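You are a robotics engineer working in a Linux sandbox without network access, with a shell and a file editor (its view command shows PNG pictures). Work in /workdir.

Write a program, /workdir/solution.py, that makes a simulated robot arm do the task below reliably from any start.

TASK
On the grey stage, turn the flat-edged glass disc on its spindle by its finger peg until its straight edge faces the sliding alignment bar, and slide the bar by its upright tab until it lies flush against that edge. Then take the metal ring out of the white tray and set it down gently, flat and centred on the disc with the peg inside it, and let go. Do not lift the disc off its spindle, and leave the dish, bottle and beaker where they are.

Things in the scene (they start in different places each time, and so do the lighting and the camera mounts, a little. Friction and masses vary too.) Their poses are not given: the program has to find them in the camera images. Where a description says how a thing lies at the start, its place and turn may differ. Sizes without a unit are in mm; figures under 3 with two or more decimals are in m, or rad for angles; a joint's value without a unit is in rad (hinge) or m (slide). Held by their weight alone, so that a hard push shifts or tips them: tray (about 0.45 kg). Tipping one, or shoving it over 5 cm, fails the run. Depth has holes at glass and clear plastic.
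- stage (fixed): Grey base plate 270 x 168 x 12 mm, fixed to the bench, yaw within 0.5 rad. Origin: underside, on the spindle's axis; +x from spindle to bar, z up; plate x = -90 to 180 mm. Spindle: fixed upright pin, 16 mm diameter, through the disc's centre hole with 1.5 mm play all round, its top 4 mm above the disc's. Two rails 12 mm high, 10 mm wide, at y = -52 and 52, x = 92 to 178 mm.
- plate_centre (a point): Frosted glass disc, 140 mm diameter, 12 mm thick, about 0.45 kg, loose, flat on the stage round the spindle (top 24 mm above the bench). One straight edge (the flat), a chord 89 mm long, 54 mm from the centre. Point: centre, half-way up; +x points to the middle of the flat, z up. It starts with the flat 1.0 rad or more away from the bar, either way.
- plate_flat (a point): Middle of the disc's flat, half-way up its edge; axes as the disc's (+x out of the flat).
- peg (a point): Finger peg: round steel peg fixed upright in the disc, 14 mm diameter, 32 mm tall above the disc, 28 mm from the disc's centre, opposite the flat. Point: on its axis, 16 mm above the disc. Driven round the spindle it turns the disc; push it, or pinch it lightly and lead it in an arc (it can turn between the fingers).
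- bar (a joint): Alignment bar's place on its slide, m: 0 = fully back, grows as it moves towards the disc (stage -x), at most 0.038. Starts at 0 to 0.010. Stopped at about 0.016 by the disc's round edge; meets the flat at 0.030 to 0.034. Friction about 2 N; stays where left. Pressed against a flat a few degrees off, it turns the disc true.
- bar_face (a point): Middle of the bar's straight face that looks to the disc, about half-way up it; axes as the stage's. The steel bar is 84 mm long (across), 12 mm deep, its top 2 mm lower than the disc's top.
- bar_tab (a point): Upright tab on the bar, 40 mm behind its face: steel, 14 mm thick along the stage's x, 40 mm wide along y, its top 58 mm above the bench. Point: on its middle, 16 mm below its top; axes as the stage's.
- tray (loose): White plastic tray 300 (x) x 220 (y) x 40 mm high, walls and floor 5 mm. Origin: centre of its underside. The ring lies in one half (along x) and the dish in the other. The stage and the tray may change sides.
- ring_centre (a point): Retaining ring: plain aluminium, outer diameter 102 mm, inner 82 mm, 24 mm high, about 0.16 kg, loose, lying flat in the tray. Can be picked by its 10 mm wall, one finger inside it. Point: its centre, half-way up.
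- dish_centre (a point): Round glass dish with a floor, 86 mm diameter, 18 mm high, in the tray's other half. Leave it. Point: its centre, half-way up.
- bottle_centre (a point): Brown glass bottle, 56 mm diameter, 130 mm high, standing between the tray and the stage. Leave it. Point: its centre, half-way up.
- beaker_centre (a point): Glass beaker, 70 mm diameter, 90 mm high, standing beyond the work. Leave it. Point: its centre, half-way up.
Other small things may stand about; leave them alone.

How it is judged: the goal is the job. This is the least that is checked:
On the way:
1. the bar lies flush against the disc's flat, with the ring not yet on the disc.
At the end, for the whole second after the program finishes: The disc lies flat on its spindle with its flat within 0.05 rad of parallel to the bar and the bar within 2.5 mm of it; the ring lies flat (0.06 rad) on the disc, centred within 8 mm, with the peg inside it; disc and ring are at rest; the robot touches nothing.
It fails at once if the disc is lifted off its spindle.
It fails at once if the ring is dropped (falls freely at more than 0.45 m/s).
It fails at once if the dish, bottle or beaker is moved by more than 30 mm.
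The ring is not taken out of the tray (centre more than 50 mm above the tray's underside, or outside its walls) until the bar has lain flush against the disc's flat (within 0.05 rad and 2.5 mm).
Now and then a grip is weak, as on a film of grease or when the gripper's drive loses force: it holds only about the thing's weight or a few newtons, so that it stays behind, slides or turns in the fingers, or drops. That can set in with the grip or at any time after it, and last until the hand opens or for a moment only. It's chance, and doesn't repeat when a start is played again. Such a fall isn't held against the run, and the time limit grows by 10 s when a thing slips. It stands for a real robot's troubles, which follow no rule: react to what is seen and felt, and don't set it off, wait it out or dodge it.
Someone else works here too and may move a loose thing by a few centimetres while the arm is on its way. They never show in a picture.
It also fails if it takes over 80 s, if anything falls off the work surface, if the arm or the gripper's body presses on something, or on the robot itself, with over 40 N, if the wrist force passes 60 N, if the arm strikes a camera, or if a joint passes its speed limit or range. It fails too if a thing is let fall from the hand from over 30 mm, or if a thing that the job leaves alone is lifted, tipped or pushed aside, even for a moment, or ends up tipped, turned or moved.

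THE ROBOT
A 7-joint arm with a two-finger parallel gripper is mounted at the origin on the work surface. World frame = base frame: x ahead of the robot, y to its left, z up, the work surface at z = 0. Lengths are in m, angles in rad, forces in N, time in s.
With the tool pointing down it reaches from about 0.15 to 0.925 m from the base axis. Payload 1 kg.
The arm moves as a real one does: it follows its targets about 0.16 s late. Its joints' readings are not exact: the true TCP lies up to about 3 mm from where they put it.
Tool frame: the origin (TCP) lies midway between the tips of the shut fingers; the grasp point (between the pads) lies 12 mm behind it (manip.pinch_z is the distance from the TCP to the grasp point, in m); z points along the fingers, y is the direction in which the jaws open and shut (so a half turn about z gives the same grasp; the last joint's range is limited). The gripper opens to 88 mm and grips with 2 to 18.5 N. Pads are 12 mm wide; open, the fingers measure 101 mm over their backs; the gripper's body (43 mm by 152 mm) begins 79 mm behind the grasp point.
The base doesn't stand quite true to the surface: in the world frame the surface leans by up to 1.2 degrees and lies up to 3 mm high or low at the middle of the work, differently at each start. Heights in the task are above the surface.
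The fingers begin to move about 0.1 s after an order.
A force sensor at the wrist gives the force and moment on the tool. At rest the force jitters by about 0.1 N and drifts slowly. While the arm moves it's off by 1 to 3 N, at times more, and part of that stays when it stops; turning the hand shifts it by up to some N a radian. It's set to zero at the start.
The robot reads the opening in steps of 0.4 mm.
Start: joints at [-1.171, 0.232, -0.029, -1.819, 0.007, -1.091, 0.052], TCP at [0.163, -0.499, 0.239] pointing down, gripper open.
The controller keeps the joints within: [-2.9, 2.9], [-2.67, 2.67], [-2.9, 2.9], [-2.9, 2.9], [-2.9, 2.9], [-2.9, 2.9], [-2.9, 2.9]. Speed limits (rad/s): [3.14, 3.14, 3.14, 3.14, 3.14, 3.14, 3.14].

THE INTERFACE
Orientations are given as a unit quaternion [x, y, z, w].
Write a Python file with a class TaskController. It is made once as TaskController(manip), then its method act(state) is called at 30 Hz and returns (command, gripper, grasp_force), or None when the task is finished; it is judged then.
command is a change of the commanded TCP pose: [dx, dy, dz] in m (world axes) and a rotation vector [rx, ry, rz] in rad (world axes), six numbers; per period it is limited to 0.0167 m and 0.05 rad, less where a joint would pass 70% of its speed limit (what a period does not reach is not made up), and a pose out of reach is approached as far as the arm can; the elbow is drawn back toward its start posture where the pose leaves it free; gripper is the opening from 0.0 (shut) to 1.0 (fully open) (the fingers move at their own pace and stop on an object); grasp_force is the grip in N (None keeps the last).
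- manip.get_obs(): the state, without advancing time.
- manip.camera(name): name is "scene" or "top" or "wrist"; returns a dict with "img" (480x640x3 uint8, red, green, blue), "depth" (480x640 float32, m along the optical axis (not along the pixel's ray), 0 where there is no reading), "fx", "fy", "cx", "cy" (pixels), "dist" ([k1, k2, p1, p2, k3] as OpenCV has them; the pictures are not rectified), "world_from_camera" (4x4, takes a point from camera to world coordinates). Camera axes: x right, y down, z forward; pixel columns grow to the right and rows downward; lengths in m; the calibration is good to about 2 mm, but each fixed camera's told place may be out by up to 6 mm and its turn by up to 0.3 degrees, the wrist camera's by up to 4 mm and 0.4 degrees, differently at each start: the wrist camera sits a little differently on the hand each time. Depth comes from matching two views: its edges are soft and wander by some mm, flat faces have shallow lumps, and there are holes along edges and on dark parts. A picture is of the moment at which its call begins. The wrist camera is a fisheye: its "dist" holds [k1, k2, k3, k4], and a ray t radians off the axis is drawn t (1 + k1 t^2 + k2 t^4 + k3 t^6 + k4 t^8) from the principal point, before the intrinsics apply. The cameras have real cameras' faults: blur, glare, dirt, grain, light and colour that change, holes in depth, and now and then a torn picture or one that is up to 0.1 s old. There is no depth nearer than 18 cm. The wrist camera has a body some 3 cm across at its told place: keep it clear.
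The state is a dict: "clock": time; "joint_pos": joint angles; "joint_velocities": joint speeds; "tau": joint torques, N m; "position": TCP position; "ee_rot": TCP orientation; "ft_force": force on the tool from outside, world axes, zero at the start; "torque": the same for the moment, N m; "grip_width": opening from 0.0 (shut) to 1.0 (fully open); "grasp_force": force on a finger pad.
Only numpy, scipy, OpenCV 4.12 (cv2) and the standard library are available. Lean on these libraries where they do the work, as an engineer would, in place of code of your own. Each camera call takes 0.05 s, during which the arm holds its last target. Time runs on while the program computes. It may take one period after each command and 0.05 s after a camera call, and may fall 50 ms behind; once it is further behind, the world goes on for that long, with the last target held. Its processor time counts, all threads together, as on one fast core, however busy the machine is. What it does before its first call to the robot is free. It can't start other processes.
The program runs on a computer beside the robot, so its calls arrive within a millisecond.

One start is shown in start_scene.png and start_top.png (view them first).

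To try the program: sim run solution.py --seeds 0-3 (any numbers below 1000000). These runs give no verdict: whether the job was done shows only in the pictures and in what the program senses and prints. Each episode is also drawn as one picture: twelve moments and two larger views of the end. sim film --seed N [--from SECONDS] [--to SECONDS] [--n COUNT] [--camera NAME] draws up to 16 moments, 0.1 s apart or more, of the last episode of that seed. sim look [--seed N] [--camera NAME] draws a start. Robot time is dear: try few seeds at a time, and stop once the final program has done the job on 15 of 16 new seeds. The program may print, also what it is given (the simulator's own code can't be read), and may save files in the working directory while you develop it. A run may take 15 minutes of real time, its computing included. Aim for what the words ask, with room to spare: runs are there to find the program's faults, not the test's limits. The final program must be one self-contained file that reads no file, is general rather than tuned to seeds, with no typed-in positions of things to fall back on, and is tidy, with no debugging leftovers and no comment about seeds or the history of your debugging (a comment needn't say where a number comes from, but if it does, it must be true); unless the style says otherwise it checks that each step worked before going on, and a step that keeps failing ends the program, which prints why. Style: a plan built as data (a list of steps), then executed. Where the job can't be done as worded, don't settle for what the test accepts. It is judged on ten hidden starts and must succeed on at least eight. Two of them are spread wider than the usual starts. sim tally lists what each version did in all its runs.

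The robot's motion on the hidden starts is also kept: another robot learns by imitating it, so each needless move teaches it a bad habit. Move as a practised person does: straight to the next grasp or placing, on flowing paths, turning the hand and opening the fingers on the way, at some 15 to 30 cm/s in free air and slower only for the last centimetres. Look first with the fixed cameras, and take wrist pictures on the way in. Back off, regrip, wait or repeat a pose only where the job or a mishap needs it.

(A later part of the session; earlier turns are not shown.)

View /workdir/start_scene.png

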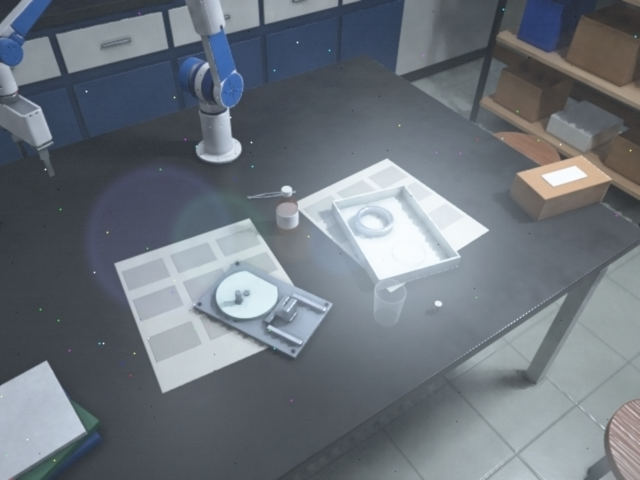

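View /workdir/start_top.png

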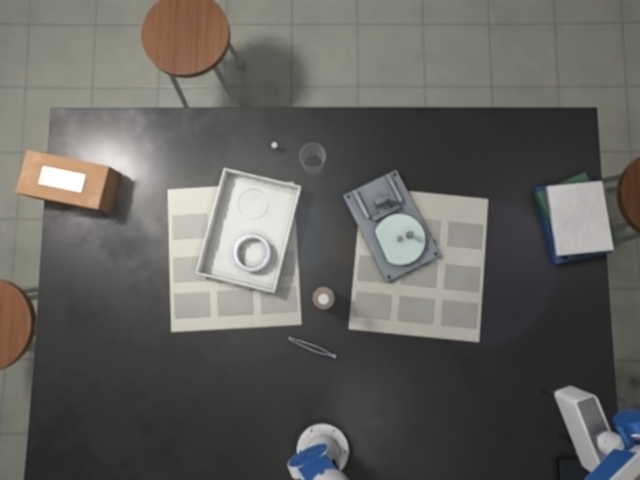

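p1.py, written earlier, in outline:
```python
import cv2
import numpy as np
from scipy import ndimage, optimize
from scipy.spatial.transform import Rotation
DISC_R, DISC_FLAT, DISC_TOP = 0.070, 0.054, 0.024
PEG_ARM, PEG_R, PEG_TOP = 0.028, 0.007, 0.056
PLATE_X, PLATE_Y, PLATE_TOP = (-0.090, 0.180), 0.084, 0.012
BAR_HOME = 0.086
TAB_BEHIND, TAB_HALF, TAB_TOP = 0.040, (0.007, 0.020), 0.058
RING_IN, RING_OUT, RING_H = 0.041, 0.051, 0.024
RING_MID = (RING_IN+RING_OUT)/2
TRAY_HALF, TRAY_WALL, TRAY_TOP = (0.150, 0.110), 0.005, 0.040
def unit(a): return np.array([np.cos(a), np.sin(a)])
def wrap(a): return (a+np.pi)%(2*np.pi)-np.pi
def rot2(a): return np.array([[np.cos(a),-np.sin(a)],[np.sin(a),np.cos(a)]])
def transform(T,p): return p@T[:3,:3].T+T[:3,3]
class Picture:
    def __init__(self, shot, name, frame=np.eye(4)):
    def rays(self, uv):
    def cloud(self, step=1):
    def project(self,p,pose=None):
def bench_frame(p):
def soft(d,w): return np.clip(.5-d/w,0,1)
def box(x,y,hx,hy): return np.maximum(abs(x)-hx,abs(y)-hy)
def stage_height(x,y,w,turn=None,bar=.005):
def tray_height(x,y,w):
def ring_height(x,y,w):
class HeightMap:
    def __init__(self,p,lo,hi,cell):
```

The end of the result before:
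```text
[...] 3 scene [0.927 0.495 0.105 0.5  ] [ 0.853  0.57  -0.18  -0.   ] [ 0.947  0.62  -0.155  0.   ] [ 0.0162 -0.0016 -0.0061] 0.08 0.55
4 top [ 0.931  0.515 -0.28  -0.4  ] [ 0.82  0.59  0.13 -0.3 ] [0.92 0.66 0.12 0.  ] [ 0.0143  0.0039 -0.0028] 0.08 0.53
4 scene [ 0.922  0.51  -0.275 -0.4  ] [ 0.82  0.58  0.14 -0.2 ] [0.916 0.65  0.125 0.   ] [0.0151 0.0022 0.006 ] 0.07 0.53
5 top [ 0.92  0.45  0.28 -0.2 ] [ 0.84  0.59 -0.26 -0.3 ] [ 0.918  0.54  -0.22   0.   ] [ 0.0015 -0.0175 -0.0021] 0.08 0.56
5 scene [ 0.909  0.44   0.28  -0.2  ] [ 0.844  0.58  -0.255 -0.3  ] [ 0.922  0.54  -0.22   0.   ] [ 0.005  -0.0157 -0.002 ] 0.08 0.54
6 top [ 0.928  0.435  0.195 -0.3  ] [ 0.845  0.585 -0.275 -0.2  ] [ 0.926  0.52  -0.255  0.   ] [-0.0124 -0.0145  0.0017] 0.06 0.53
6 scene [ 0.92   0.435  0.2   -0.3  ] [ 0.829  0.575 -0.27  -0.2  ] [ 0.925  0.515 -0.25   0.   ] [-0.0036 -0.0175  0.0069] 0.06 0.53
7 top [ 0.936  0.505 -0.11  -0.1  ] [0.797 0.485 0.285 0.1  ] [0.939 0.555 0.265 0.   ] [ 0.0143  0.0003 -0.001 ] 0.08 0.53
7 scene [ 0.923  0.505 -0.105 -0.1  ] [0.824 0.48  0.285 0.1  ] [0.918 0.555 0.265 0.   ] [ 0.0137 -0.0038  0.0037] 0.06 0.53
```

```bash
cd /workdir; cat p1.py > ex.py; cat >> ex.py <<'E'
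import pickle
def ease(s):
    s=min(max(s,0),1); return s-np.sin(2*np.pi*s)/(2*np.pi)
def tool_rot(yaw): return Rotation.from_euler('xz',[np.pi,yaw])
class TaskController:
    def __init__(s,m):
        s.m=m; s.g=s.run(); s.strokes=[]; s.grip=1.; s.log=[]; s.pics=[]; s.cmd=None
    def act(s,st):
        s.st=st
        try: next(s.g)
        except StopIteration:
            pickle.dump(dict(log=s.log,pics=s.pics,T=s.T,stage=s.stage,ring=s.ring,top=s.top,tray=s.tray),open(f'/workdir/d/ex_{s.stage[0]:.3f}_{s.stage[1]:.3f}.pkl','wb')); print(s.stage); return None
        t=s.m.get_obs()['clock']
        q=s.base+sum(d*ease((t-t0)/T) for t0,T,d in s.strokes)
        p=transform(s.T,q[:3]); R=Rotation.from_matrix(s.T[:3,:3])*tool_rot(q[3])
        if s.cmd is None: s.cmd=(st['position'].copy(),Rotation.from_quat(st['ee_rot']))
        dp=p-s.cmd[0]; dr=(R*s.cmd[1].inv()).as_rotvec()
        dp*=min(1,.0166/(np.linalg.norm(dp)+1e-9)); dr*=min(1,.0499/(np.linalg.norm(dr)+1e-9))
        s.cmd=(s.cmd[0]+dp,Rotation.from_rotvec(dr)*s.cmd[1])
        s.log.append((t,st,s.cmd[0],s.cmd[1].as_quat()))
        return np.r_[dp,dr],s.grip,10.
    def go(s,q,T):
        s.strokes.append((s.m.get_obs()['clock'],T,np.array(q)-s.base-sum(d for _,_,d in s.strokes)))
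    def wait(s,T,every=None):
        t0=s.m.get_obs()['clock']; i=0
        while s.st['clock']<t0+T:
            if every and i%every==0:
                o=s.m.get_obs(); s.pics.append((o,s.m.camera('wrist'),s.m.get_obs()))
            i+=1
            yield
    def run(s):
        s.top=s.m.camera('top')
        p=Picture(s.top,'top').cloud(); s.T=bench_frame(p); p=transform(np.linalg.inv(s.T),p)
        H=HeightMap(p,(.2,-.6),(1.,.6),.005); yaws=np.arange(-.8,.81,.1)
        s.stage=np.array(H.search(stage_height,[(-.105,.195),(-.1,.1)],yaws)[1:])
        tr=s.tray=H.search(tray_height,[(-.165,.165),(-.125,.125)],yaws)
        s.ring=H.search(ring_height,[(-.06,.06),(-.06,.06)],[0],keep=box(*np.moveaxis((H.xy-tr[1:3])@rot2(tr[3]),-1,0),.11,.07)<0)[1:3]
        x,y=((p[:,:2]-s.stage[:2])@rot2(s.stage[2])).T; k=np.hypot(x,y)<.09
        th=min(np.arange(-3.1,3.15,.1),key=lambda a:((stage_height(x[k],y[k],.012,a)-p[k,2])**2).sum())
        R=Rotation.from_quat(s.st['ee_rot']).as_matrix()
        s.base=np.r_[transform(np.linalg.inv(s.T),s.st['position']),np.arctan2(R[1,0],R[0,0])]
        az=np.arctan2(s.stage[1],s.stage[0]); yaw=az+np.clip(s.stage[2]+th-az,-2.6,2.6)
        peg=s.stage[:2]-PEG_ARM*unit(th+s.stage[2]); print(th)
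        s.grip=.5
        s.go([*peg,.17,yaw],5.)
        yield from s.wait(3.); yield from s.wait(1.5,6)
        s.go([*peg,.075,yaw],1.5)
        yield from s.wait(2.2,5)
        s.go([*peg,.17,yaw],1.); yield from s.wait(.7)
        s.go([*s.stage[:2],.17,s.stage[2]],3.5); yield from s.wait(3.9,12)
        g=np.array(s.ring)+[0,RING_MID]
        s.go([*g,.17,0],3.); yield from s.wait(2.5,10)
        s.go([*g,.06,0],1.5); yield from s.wait(2.2,5)
E
sim run ex.py --seeds 0-3; ls d
```

```text
seed 0: stopped at 16.57 s: the program stopped with an error, or used up its computing time (16.57 s, 0.35 s of it while the program computed)
  peaks (forces smoothed over 0.04 s; joint_speed as a share of its limit): {'wrist_N': 0.58, 'joint_speed': 0.29}
  printed:
    Traceback (most recent call last):
      File "/workdir/ex.py", line 104, in act
        try: next(s.g)
             ~~~~^^^^^
    StopIteration
    
    During handling of the above exception, another exception occurred:
    
    Traceback (most recent call last):
      File "/workdir/ex.py", line 106, in act
        pickle.dump(dict(log=s.log,pics=s.pics,T=s.T,stage=s.stage,ring=s.ring,top=s.top,tray=s.tray),open(f'/workdir/d/ex_{s.stage[0]:.3f}_{s.stage[1]:.3f}.pkl','wb')); print(s.stage); return None
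        ~~~~~~~~~~~^^^^^^^^^^^^^^^^^^^^^^^^^^^^^^^^^^^^^^^^^^^^^^^^^^^^^^^^^^^^^^^^^^^^^^^^^^^^^^^^^^^^^^^^^^^^^^^^^^^^^^^^^^^^^^^^^^^^^^^^^^^^^^^^^^^^^^^^^^^^^^^^^^^^^
    OSError: [Errno 27] File too large
    -1.4999999999999987
seed 1: stopped at 16.52 s: the program stopped with an error, or used up its computing time (16.52 s, 0.34 s of it while the program computed)
  peaks (forces smoothed over 0.04 s; joint_speed as a share of its limit): {'wrist_N': 0.46, 'joint_speed': 0.43}
  printed:
    Traceback (most recent call last):
      File "/workdir/ex.py", line 104, in act
        try: next(s.g)
             ~~~~^^^^^
    StopIteration
    
    During handling of the above exception, another exception occurred:
    
    Traceback (most recent call last):
      File "/workdir/ex.py", line 106, in act
        pickle.dump(dict(log=s.log,pics=s.pics,T=s.T,stage=s.stage,ring=s.ring,top=s.top,tray=s.tray),open(f'/workdir/d/ex_{s.stage[0]:.3f}_{s.stage[1]:.3f}.pkl','wb')); print(s.stage); return None
        ~~~~~~~~~~~^^^^^^^^^^^^^^^^^^^^^^^^^^^^^^^^^^^^^^^^^^^^^^^^^^^^^^^^^^^^^^^^^^^^^^^^^^^^^^^^^^^^^^^^^^^^^^^^^^^^^^^^^^^^^^^^^^^^^^^^^^^^^^^^^^^^^^^^^^^^^^^^^^^^^
    OSError: [Errno 27] File too large
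    2.4000000000000052
seed 2: stopped at 16.57 s: the program stopped with an error, or used up its computing time (16.57 s, 0.35 s of it while the program computed)
  peaks (forces smoothed over 0.04 s; joint_speed as a share of its limit): {'wrist_N': 0.63, 'joint_speed': 0.45}
  printed:
    Traceback (most recent call last):
      File "/workdir/ex.py", line 104, in act
        try: next(s.g)
             ~~~~^^^^^
    StopIteration
    
    During handling of the above exception, another exception occurred:
    
    Traceback (most recent call last):
      File "/workdir/ex.py", line 106, in act
        pickle.dump(dict(log=s.log,pics=s.pics,T=s.T,stage=s.stage,ring=s.ring,top=s.top,tray=s.tray),open(f'/workdir/d/ex_{s.stage[0]:.3f}_{s.stage[1]:.3f}.pkl','wb')); print(s.stage); return None
        ~~~~~~~~~~~^^^^^^^^^^^^^^^^^^^^^^^^^^^^^^^^^^^^^^^^^^^^^^^^^^^^^^^^^^^^^^^^^^^^^^^^^^^^^^^^^^^^^^^^^^^^^^^^^^^^^^^^^^^^^^^^^^^^^^^^^^^^^^^^^^^^^^^^^^^^^^^^^^^^^
    OSError: [Errno 27] File too large
    2.9000000000000052
seed 3: stopped at 16.57 s: the program stopped with an error, or used up its computing time (16.57 s, 0.35 s of it while the program computed)
  peaks (forces smoothed over 0.04 s; joint_speed as a share of its limit): {'wrist_N': 0.51, 'joint_speed': 0.44}
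  printed:
    Traceback (most recent call last):
      File "/workdir/ex.py", line 104, in act
        try: next(s.g)
             ~~~~^^^^^
    StopIteration
    
    During handling of the above exception, another exception occurred:
    
    Traceback (most recent call last):
      File "/workdir/ex.py", line 106, in act
        pickle.dump(dict(log=s.log,pics=s.pics,T=s.T,stage=s.stage,ring=s.ring,top=s.top,tray=s.tray),open(f'/workdir/d/ex_{s.stage[0]:.3f}_{s.stage[1]:.3f}.pkl','wb')); print(s.stage); return None
        ~~~~~~~~~~~^^^^^^^^^^^^^^^^^^^^^^^^^^^^^^^^^^^^^^^^^^^^^^^^^^^^^^^^^^^^^^^^^^^^^^^^^^^^^^^^^^^^^^^^^^^^^^^^^^^^^^^^^^^^^^^^^^^^^^^^^^^^^^^^^^^^^^^^^^^^^^^^^^^^^
    OSError: [Errno 27] File too large
    2.9000000000000052
seed 0 drawn, picture: /workdir/pics/film_12_0.png
seed 1 drawn, picture: /workdir/pics/film_12_1.png
seed 2 drawn, picture: /workdir/pics/film_12_2.png
seed 3 drawn, picture: /workdir/pics/film_12_3.png
4 run
cap0.pkl
cap1.pkl
cap2.pkl
cap3.pkl
cap4.pkl
cap5.pkl
cap6.pkl
cap7.pkl
ex_0.460_-0.215.pkl
ex_0.465_-0.225.pkl
ex_0.495_0.110.pkl
ex_0.530_0.155.pkl
scene.png
scened.png
top.png
topd.png
```

```bash
cd /workdir; ls -la d; cat > sal.py <<'E'
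import pickle,glob
for f in sorted(glob.glob('d/ex_*')):
    u=pickle._Unpickler(open(f,'rb'))
    try: u.load()
    except Exception as e: pass
    ms=u.metastack
    print(f,[len(m) for m in ms])
    log=ms[1][1]; pics=[p for p in ms[2] if isinstance(p,tuple) and len(p)==3]
    print(len(log),len(pics))
    pickle.dump(dict(log=log,pics=pics),open(f.replace('ex_','sal_'),'wb'))
E
python3 sal.py
```

View /workdir/pics/film_12_1.png

```text
total 395120
drwxr-xr-x 2 agent agent     4096 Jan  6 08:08 .
drwxr-xr-x 4 agent agent     4096 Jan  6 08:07 ..
-rw-r--r-- 1 agent agent 15056352 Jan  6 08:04 cap0.pkl
-rw-r--r-- 1 agent agent 15056352 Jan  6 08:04 cap1.pkl
-rw-r--r-- 1 agent agent 15056352 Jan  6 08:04 cap2.pkl
-rw-r--r-- 1 agent agent 15056352 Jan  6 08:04 cap3.pkl
-rw-r--r-- 1 agent agent 15056352 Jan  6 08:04 cap4.pkl
-rw-r--r-- 1 agent agent 15056352 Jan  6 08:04 cap5.pkl
-rw-r--r-- 1 agent agent 15056352 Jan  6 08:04 cap6.pkl
-rw-r--r-- 1 agent agent 15056352 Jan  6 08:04 cap7.pkl
-rw-r--r-- 1 agent agent 67108864 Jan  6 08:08 ex_0.460_-0.215.pkl
-rw-r--r-- 1 agent agent 67108864 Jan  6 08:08 ex_0.465_-0.225.pkl
-rw-r--r-- 1 agent agent 67108864 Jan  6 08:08 ex_0.495_0.110.pkl
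-rw-r--r-- 1 agent agent 67108864 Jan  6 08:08 ex_0.530_0.155.pkl
-rw-r--r-- 1 agent agent  3715181 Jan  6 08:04 scene.png
-rw-r--r-- 1 agent agent  4100375 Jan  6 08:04 scened.png
-rw-r--r-- 1 agent agent  3354957 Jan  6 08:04 top.png
-rw-r--r-- 1 agent agent  4520843 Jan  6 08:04 topd.png
d/ex_0.460_-0.215.pkl [1, 4, 33, 2]
419 31
d/ex_0.465_-0.225.pkl [1, 4, 33, 2]
419 31
d/ex_0.495_0.110.pkl [1, 4, 33, 2]
418 31
d/ex_0.530_0.155.pkl [1, 4, 33, 2]
419 31
```

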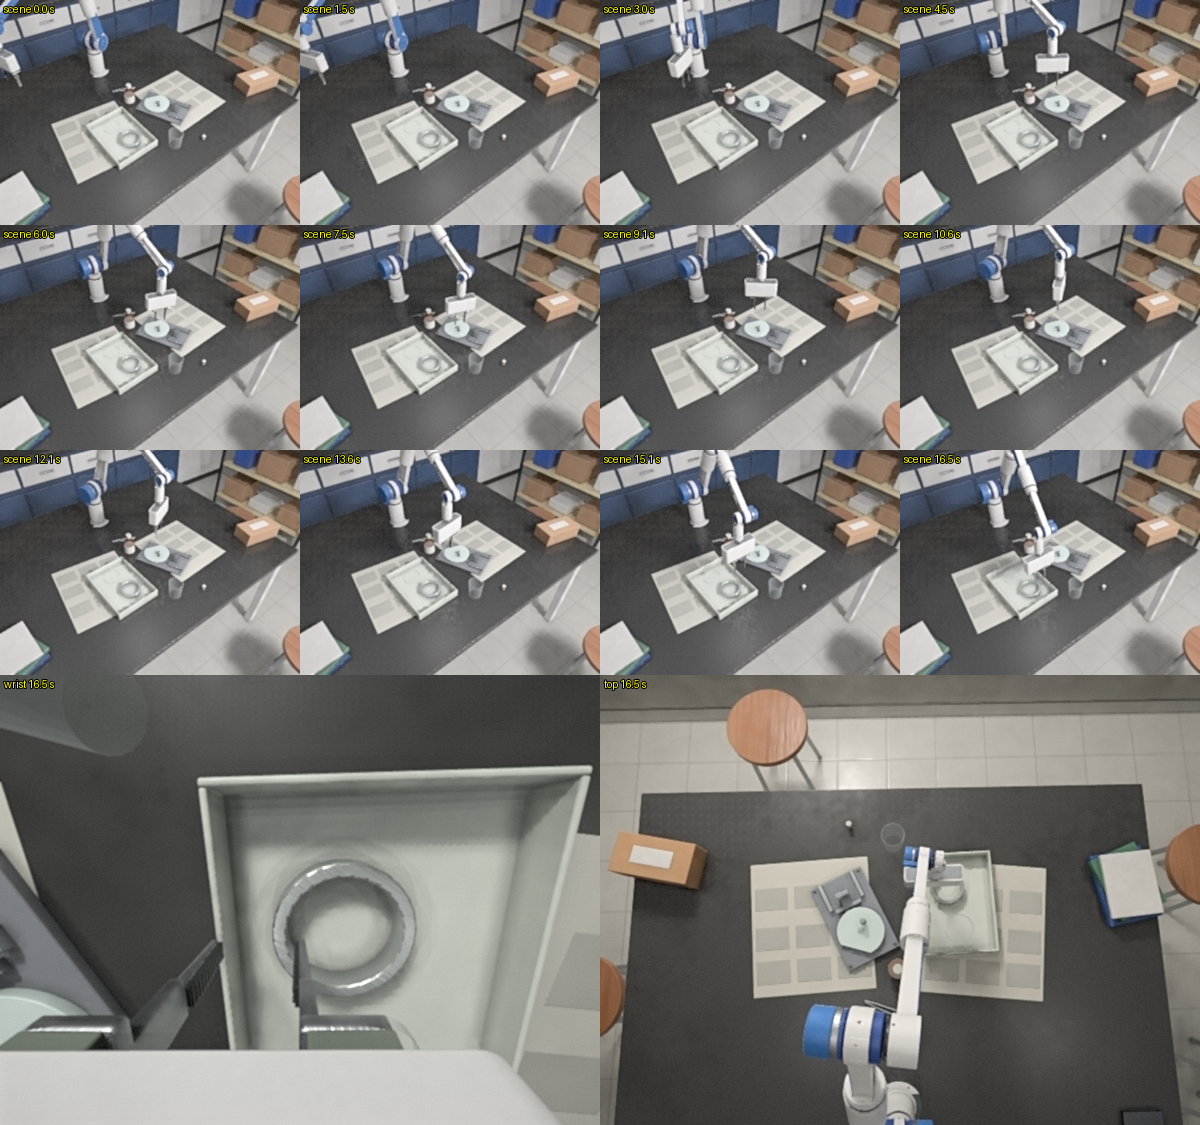

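```bash
cd /workdir; rm d/ex_*; cat > v2.py <<'E'
from p1 import *
import pickle,glob
np.set_printoptions(precision=4,suppress=True,linewidth=150)
rows=[];rowsd=[]
for f in sorted(glob.glob('d/sal_*')):
    d=pickle.load(open(f,'rb')); P=d['pics']
    for i,(o,c,o2) in enumerate(P):
        H=np.eye(4);H[:3,:3]=Rotation.from_quat(o['ee_rot']).as_matrix();H[:3,3]=o['position']
        X=np.linalg.inv(H)@c['world_from_camera']
        if f==sorted(glob.glob('d/sal_*'))[0] or i==14: print(i,round(o['clock'],3),round(o2['clock'],3),o['position'],X[:3,3],Rotation.from_matrix(X[:3,:3]).as_euler('xyz'),o['grip_width'],o['ft_force'])
    ims=[];ds=[]
    for i in (4,9,15,29):
        c=P[i][1]; ims.append(c['img'][...,::-1])
        p=Picture(c,'wrist'); z=np.full((480,640),-1.); z[c['depth']>0]=p.cloud()[:,2]
        im=cv2.applyColorMap(np.clip((z+.02)/.09*255,0,255).astype(np.uint8),cv2.COLORMAP_TURBO); im[z==-1]=0; ds.append(im)
    rows.append(np.hstack(ims));rowsd.append(np.hstack(ds))
    L=d['log']; t=np.array([l[0] for l in L]); p=np.array([l[1]['position'] for l in L]); c=np.array([l[2] for l in L]); ts=np.array([l[1]['clock'] for l in L])
    for lag in (.12,.16,.2):
        e=p-np.stack([np.interp(ts-lag,t,c[:,k]) for k in range(3)],1); print(lag,abs(e).max(0),e[-1])
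cv2.imwrite('d/w.png',cv2.resize(np.vstack(rows),None,fx=.78,fy=.78,interpolation=cv2.INTER_AREA));cv2.imwrite('d/wd.png',cv2.resize(np.vstack(rowsd),None,fx=.7,fy=.7))
E
python3 v2.py
```

View /workdir/d/w.png

View /workdir/d/wd.png

```text
0 3.4 3.45 [ 0.3616 -0.3346  0.1973] [ 0.0694  0.0227 -0.1476] [-0.2633 -0.      1.57  ] 0.49954607353608715 [-0.7489  0.7438  0.4921]
1 3.65 3.7 [ 0.3896 -0.3105  0.1906] [ 0.0694  0.0228 -0.1476] [-0.2633 -0.      1.57  ] 0.49954607353608715 [-0.5338 -0.5504  0.0047]
2 3.9 3.95 [ 0.4151 -0.2883  0.1844] [ 0.0694  0.0227 -0.1476] [-0.2633 -0.      1.57  ] 0.49954607353608715 [-1.4574  1.4498  0.8055]
3 4.15 4.2 [ 0.4372 -0.27    0.1797] [ 0.0694  0.0227 -0.1476] [-0.2633 -0.      1.57  ] 0.49954607353608715 [-2.2788  0.8871  0.331 ]
4 4.4 4.45 [ 0.4544 -0.2556  0.176 ] [ 0.0694  0.0227 -0.1476] [-0.2633 -0.      1.57  ] 0.49954607353608715 [-2.0696  0.3963 -0.34  ]
5 4.65 4.7 [ 0.467  -0.245   0.1733] [ 0.0694  0.0228 -0.1476] [-0.2633 -0.      1.57  ] 0.49954607353608715 [-1.174  -0.2414  0.6982]
6 4.9 4.95 [ 0.4756 -0.2385  0.1716] [ 0.0694  0.0228 -0.1476] [-0.2633 -0.      1.57  ] 0.49954607353608715 [-1.2875  0.1434 -0.0777]
7 5.117 5.167 [ 0.4793 -0.2363  0.1704] [ 0.0694  0.0228 -0.1476] [-0.2633 -0.      1.57  ] 0.49954607353608715 [-1.2938 -0.2018 -0.3241]
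8 5.333 5.383 [ 0.4814 -0.2353  0.1672] [ 0.0694  0.0228 -0.1476] [-0.2633 -0.      1.57  ] 0.49954607353608715 [-1.3169  0.4181 -0.2553]
9 5.55 5.6 [ 0.4825 -0.2349  0.155 ] [ 0.0694  0.0228 -0.1476] [-0.2633 -0.      1.57  ] 0.49954607353608715 [-1.8542  0.4893  0.3453]
10 5.767 5.817 [ 0.4821 -0.2344  0.1318] [ 0.0694  0.0227 -0.1476] [-0.2633 -0.      1.57  ] 0.49954607353608715 [-0.9124 -0.4634  1.0003]
11 5.983 6.033 [ 0.482  -0.2339  0.1057] [ 0.0694  0.0227 -0.1476] [-0.2633 -0.      1.57  ] 0.49954607353608715 [-0.9934  0.4283 -0.1502]
12 6.2 6.25 [ 0.4819 -0.2335  0.0858] [ 0.0694  0.0228 -0.1476] [-0.2633 -0.      1.57  ] 0.49954607353608715 [-0.7908  0.7153 -0.36  ]
13 6.417 6.467 [ 0.482  -0.2334  0.077 ] [ 0.0694  0.0227 -0.1476] [-0.2633 -0.      1.57  ] 0.49954607353608715 [-1.2534  0.2475 -0.1299]
14 6.633 6.683 [ 0.4814 -0.2331  0.075 ] [ 0.0694  0.0228 -0.1476] [-0.2633 -0.      1.57  ] 0.49954607353608715 [-1.5849  0.1478 -0.0687]
15 6.85 6.9 [ 0.4814 -0.2331  0.0748] [ 0.0694  0.0227 -0.1476] [-0.2633 -0.      1.57  ] 0.49954607353608715 [-0.9917  0.1526  0.2312]
16 7.067 7.117 [ 0.4818 -0.2333  0.075 ] [ 0.0694  0.0228 -0.1476] [-0.2633 -0.      1.57  ] 0.49954607353608715 [-1.1799  0.2279  0.0907]
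17 7.883 7.933 [ 0.4821 -0.2345  0.1314] [ 0.0694  0.0227 -0.1476] [-0.2633 -0.      1.57  ] 0.49954607353608715 [-1.922  -0.9323  0.5485]
18 8.333 8.383 [ 0.4812 -0.2347  0.169 ] [ 0.0694  0.0228 -0.1476] [-0.2633 -0.      1.57  ] 0.49954607353608715 [-1.2097  0.2964 -0.0508]
19 8.783 8.833 [ 0.48   -0.2338  0.1706] [ 0.0694  0.0227 -0.1476] [-0.2633 -0.      1.57  ] 0.49954607353608715 [-1.1522  0.0652 -0.2145]
20 9.233 9.283 [ 0.4767 -0.2314  0.1711] [ 0.0694  0.0227 -0.1476] [-0.2633 -0.      1.57  ] 0.49954607353608715 [-0.3764  1.3218 -0.6342]
21 9.683 9.733 [ 0.472  -0.2277  0.1714] [ 0.0694  0.0228 -0.1476] [-0.2633 -0.      1.57  ] 0.49954607353608715 [ 0.2185 -0.0832 -0.4663]
22 10.133 10.183 [ 0.4675 -0.2239  0.1722] [ 0.0694  0.0228 -0.1477] [-0.2633 -0.      1.57  ] 0.49954607353608715 [-0.3025 -0.0788  0.181 ]
23 10.583 10.633 [ 0.463  -0.2206  0.1722] [ 0.0694  0.0227 -0.1476] [-0.2633 -0.      1.57  ] 0.49954607353608715 [ 0.5143  0.5161 -0.1077]
24 11.033 11.083 [ 0.4605 -0.2188  0.1714] [ 0.0694  0.0227 -0.1476] [-0.2633 -0.      1.57  ] 0.49954607353608715 [-0.0092  0.4257  0.1457]
25 11.483 11.533 [ 0.4591 -0.218   0.1702] [ 0.0694  0.0228 -0.1476] [-0.2633 -0.      1.57  ] 0.49954607353608715 [0.0423 0.3923 0.1451]
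26 11.8 11.85 [ 0.4589 -0.2181  0.1701] [ 0.0694  0.0228 -0.1476] [-0.2633 -0.      1.57  ] 0.49954607353608715 [-0.0823  0.4721  0.1023]
27 12.183 12.233 [ 0.4595 -0.2168  0.1701] [ 0.0694  0.0227 -0.1476] [-0.2633 -0.      1.57  ] 0.49954607353608715 [0.4581 0.435  0.0437]
28 12.567 12.617 [ 0.4692 -0.1973  0.1705] [ 0.0694  0.0228 -0.1476] [-0.2633 -0.      1.57  ] 0.49954607353608715 [ 0.3762  0.2907 -0.5436]
29 12.95 13.0 [ 0.4992 -0.1347  0.1722] [ 0.0694  0.0228 -0.1476] [-0.2633 -0.      1.57  ] 0.49954607353608715 [ 0.3545 -0.753   0.5493]
30 13.333 13.383 [ 0.5488 -0.0344  0.1742] [ 0.0694  0.0228 -0.1477] [-0.2633 -0.      1.57  ] 0.49954607353608715 [ 0.2753  1.4377 -1.085 ]
0.12 [0.0117 0.0256 0.0113] [-0.0001 -0.0006  0.0006]
0.16 [0.0054 0.012  0.0059] [-0.0001 -0.0006  0.0006]
0.2 [0.005  0.0086 0.0043] [-0.0001 -0.0006  0.0006]
14 6.633 6.683 [ 0.4767 -0.2006  0.0784] [ 0.0694  0.0228 -0.1476] [-0.2633 -0.      1.57  ] 0.49954607353608715 [ 1.5163 -0.825   0.1333]
0.12 [0.0093 0.0254 0.0116] [-0.0003 -0.0002  0.0002]
0.16 [0.0053 0.0118 0.0055] [-0.0003 -0.0002  0.0002]
0.2 [0.0021 0.0093 0.0039] [-0.0003 -0.0002  0.0002]
14 6.625 6.675 [0.5225 0.1023 0.0675] [ 0.0694  0.0228 -0.1477] [-0.2633 -0.      1.57  ] 0.49954607353608715 [-2.5847  1.747   0.063 ]
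0.12 [0.0114 0.0181 0.0115] [-0.0001 -0.0005 -0.0004]
0.16 [0.0062 0.0094 0.0056] [-0.0001 -0.0005 -0.0004]
0.2 [0.0026 0.0034 0.004 ] [-0.0001 -0.0005 -0.0004]
14 6.633 6.683 [0.555  0.1506 0.0759] [ 0.0694  0.0227 -0.1476] [-0.2633 -0.      1.57  ] 0.49954607353608715 [-0.0978 -0.5945 -0.0114]
0.12 [0.0127 0.0214 0.0117] [-0.0003  0.     -0.0005]
0.16 [0.0069 0.0098 0.0054] [-0.0003  0.     -0.0005]
0.2 [0.0026 0.0068 0.0036] [-0.0003  0.     -0.0005]
```

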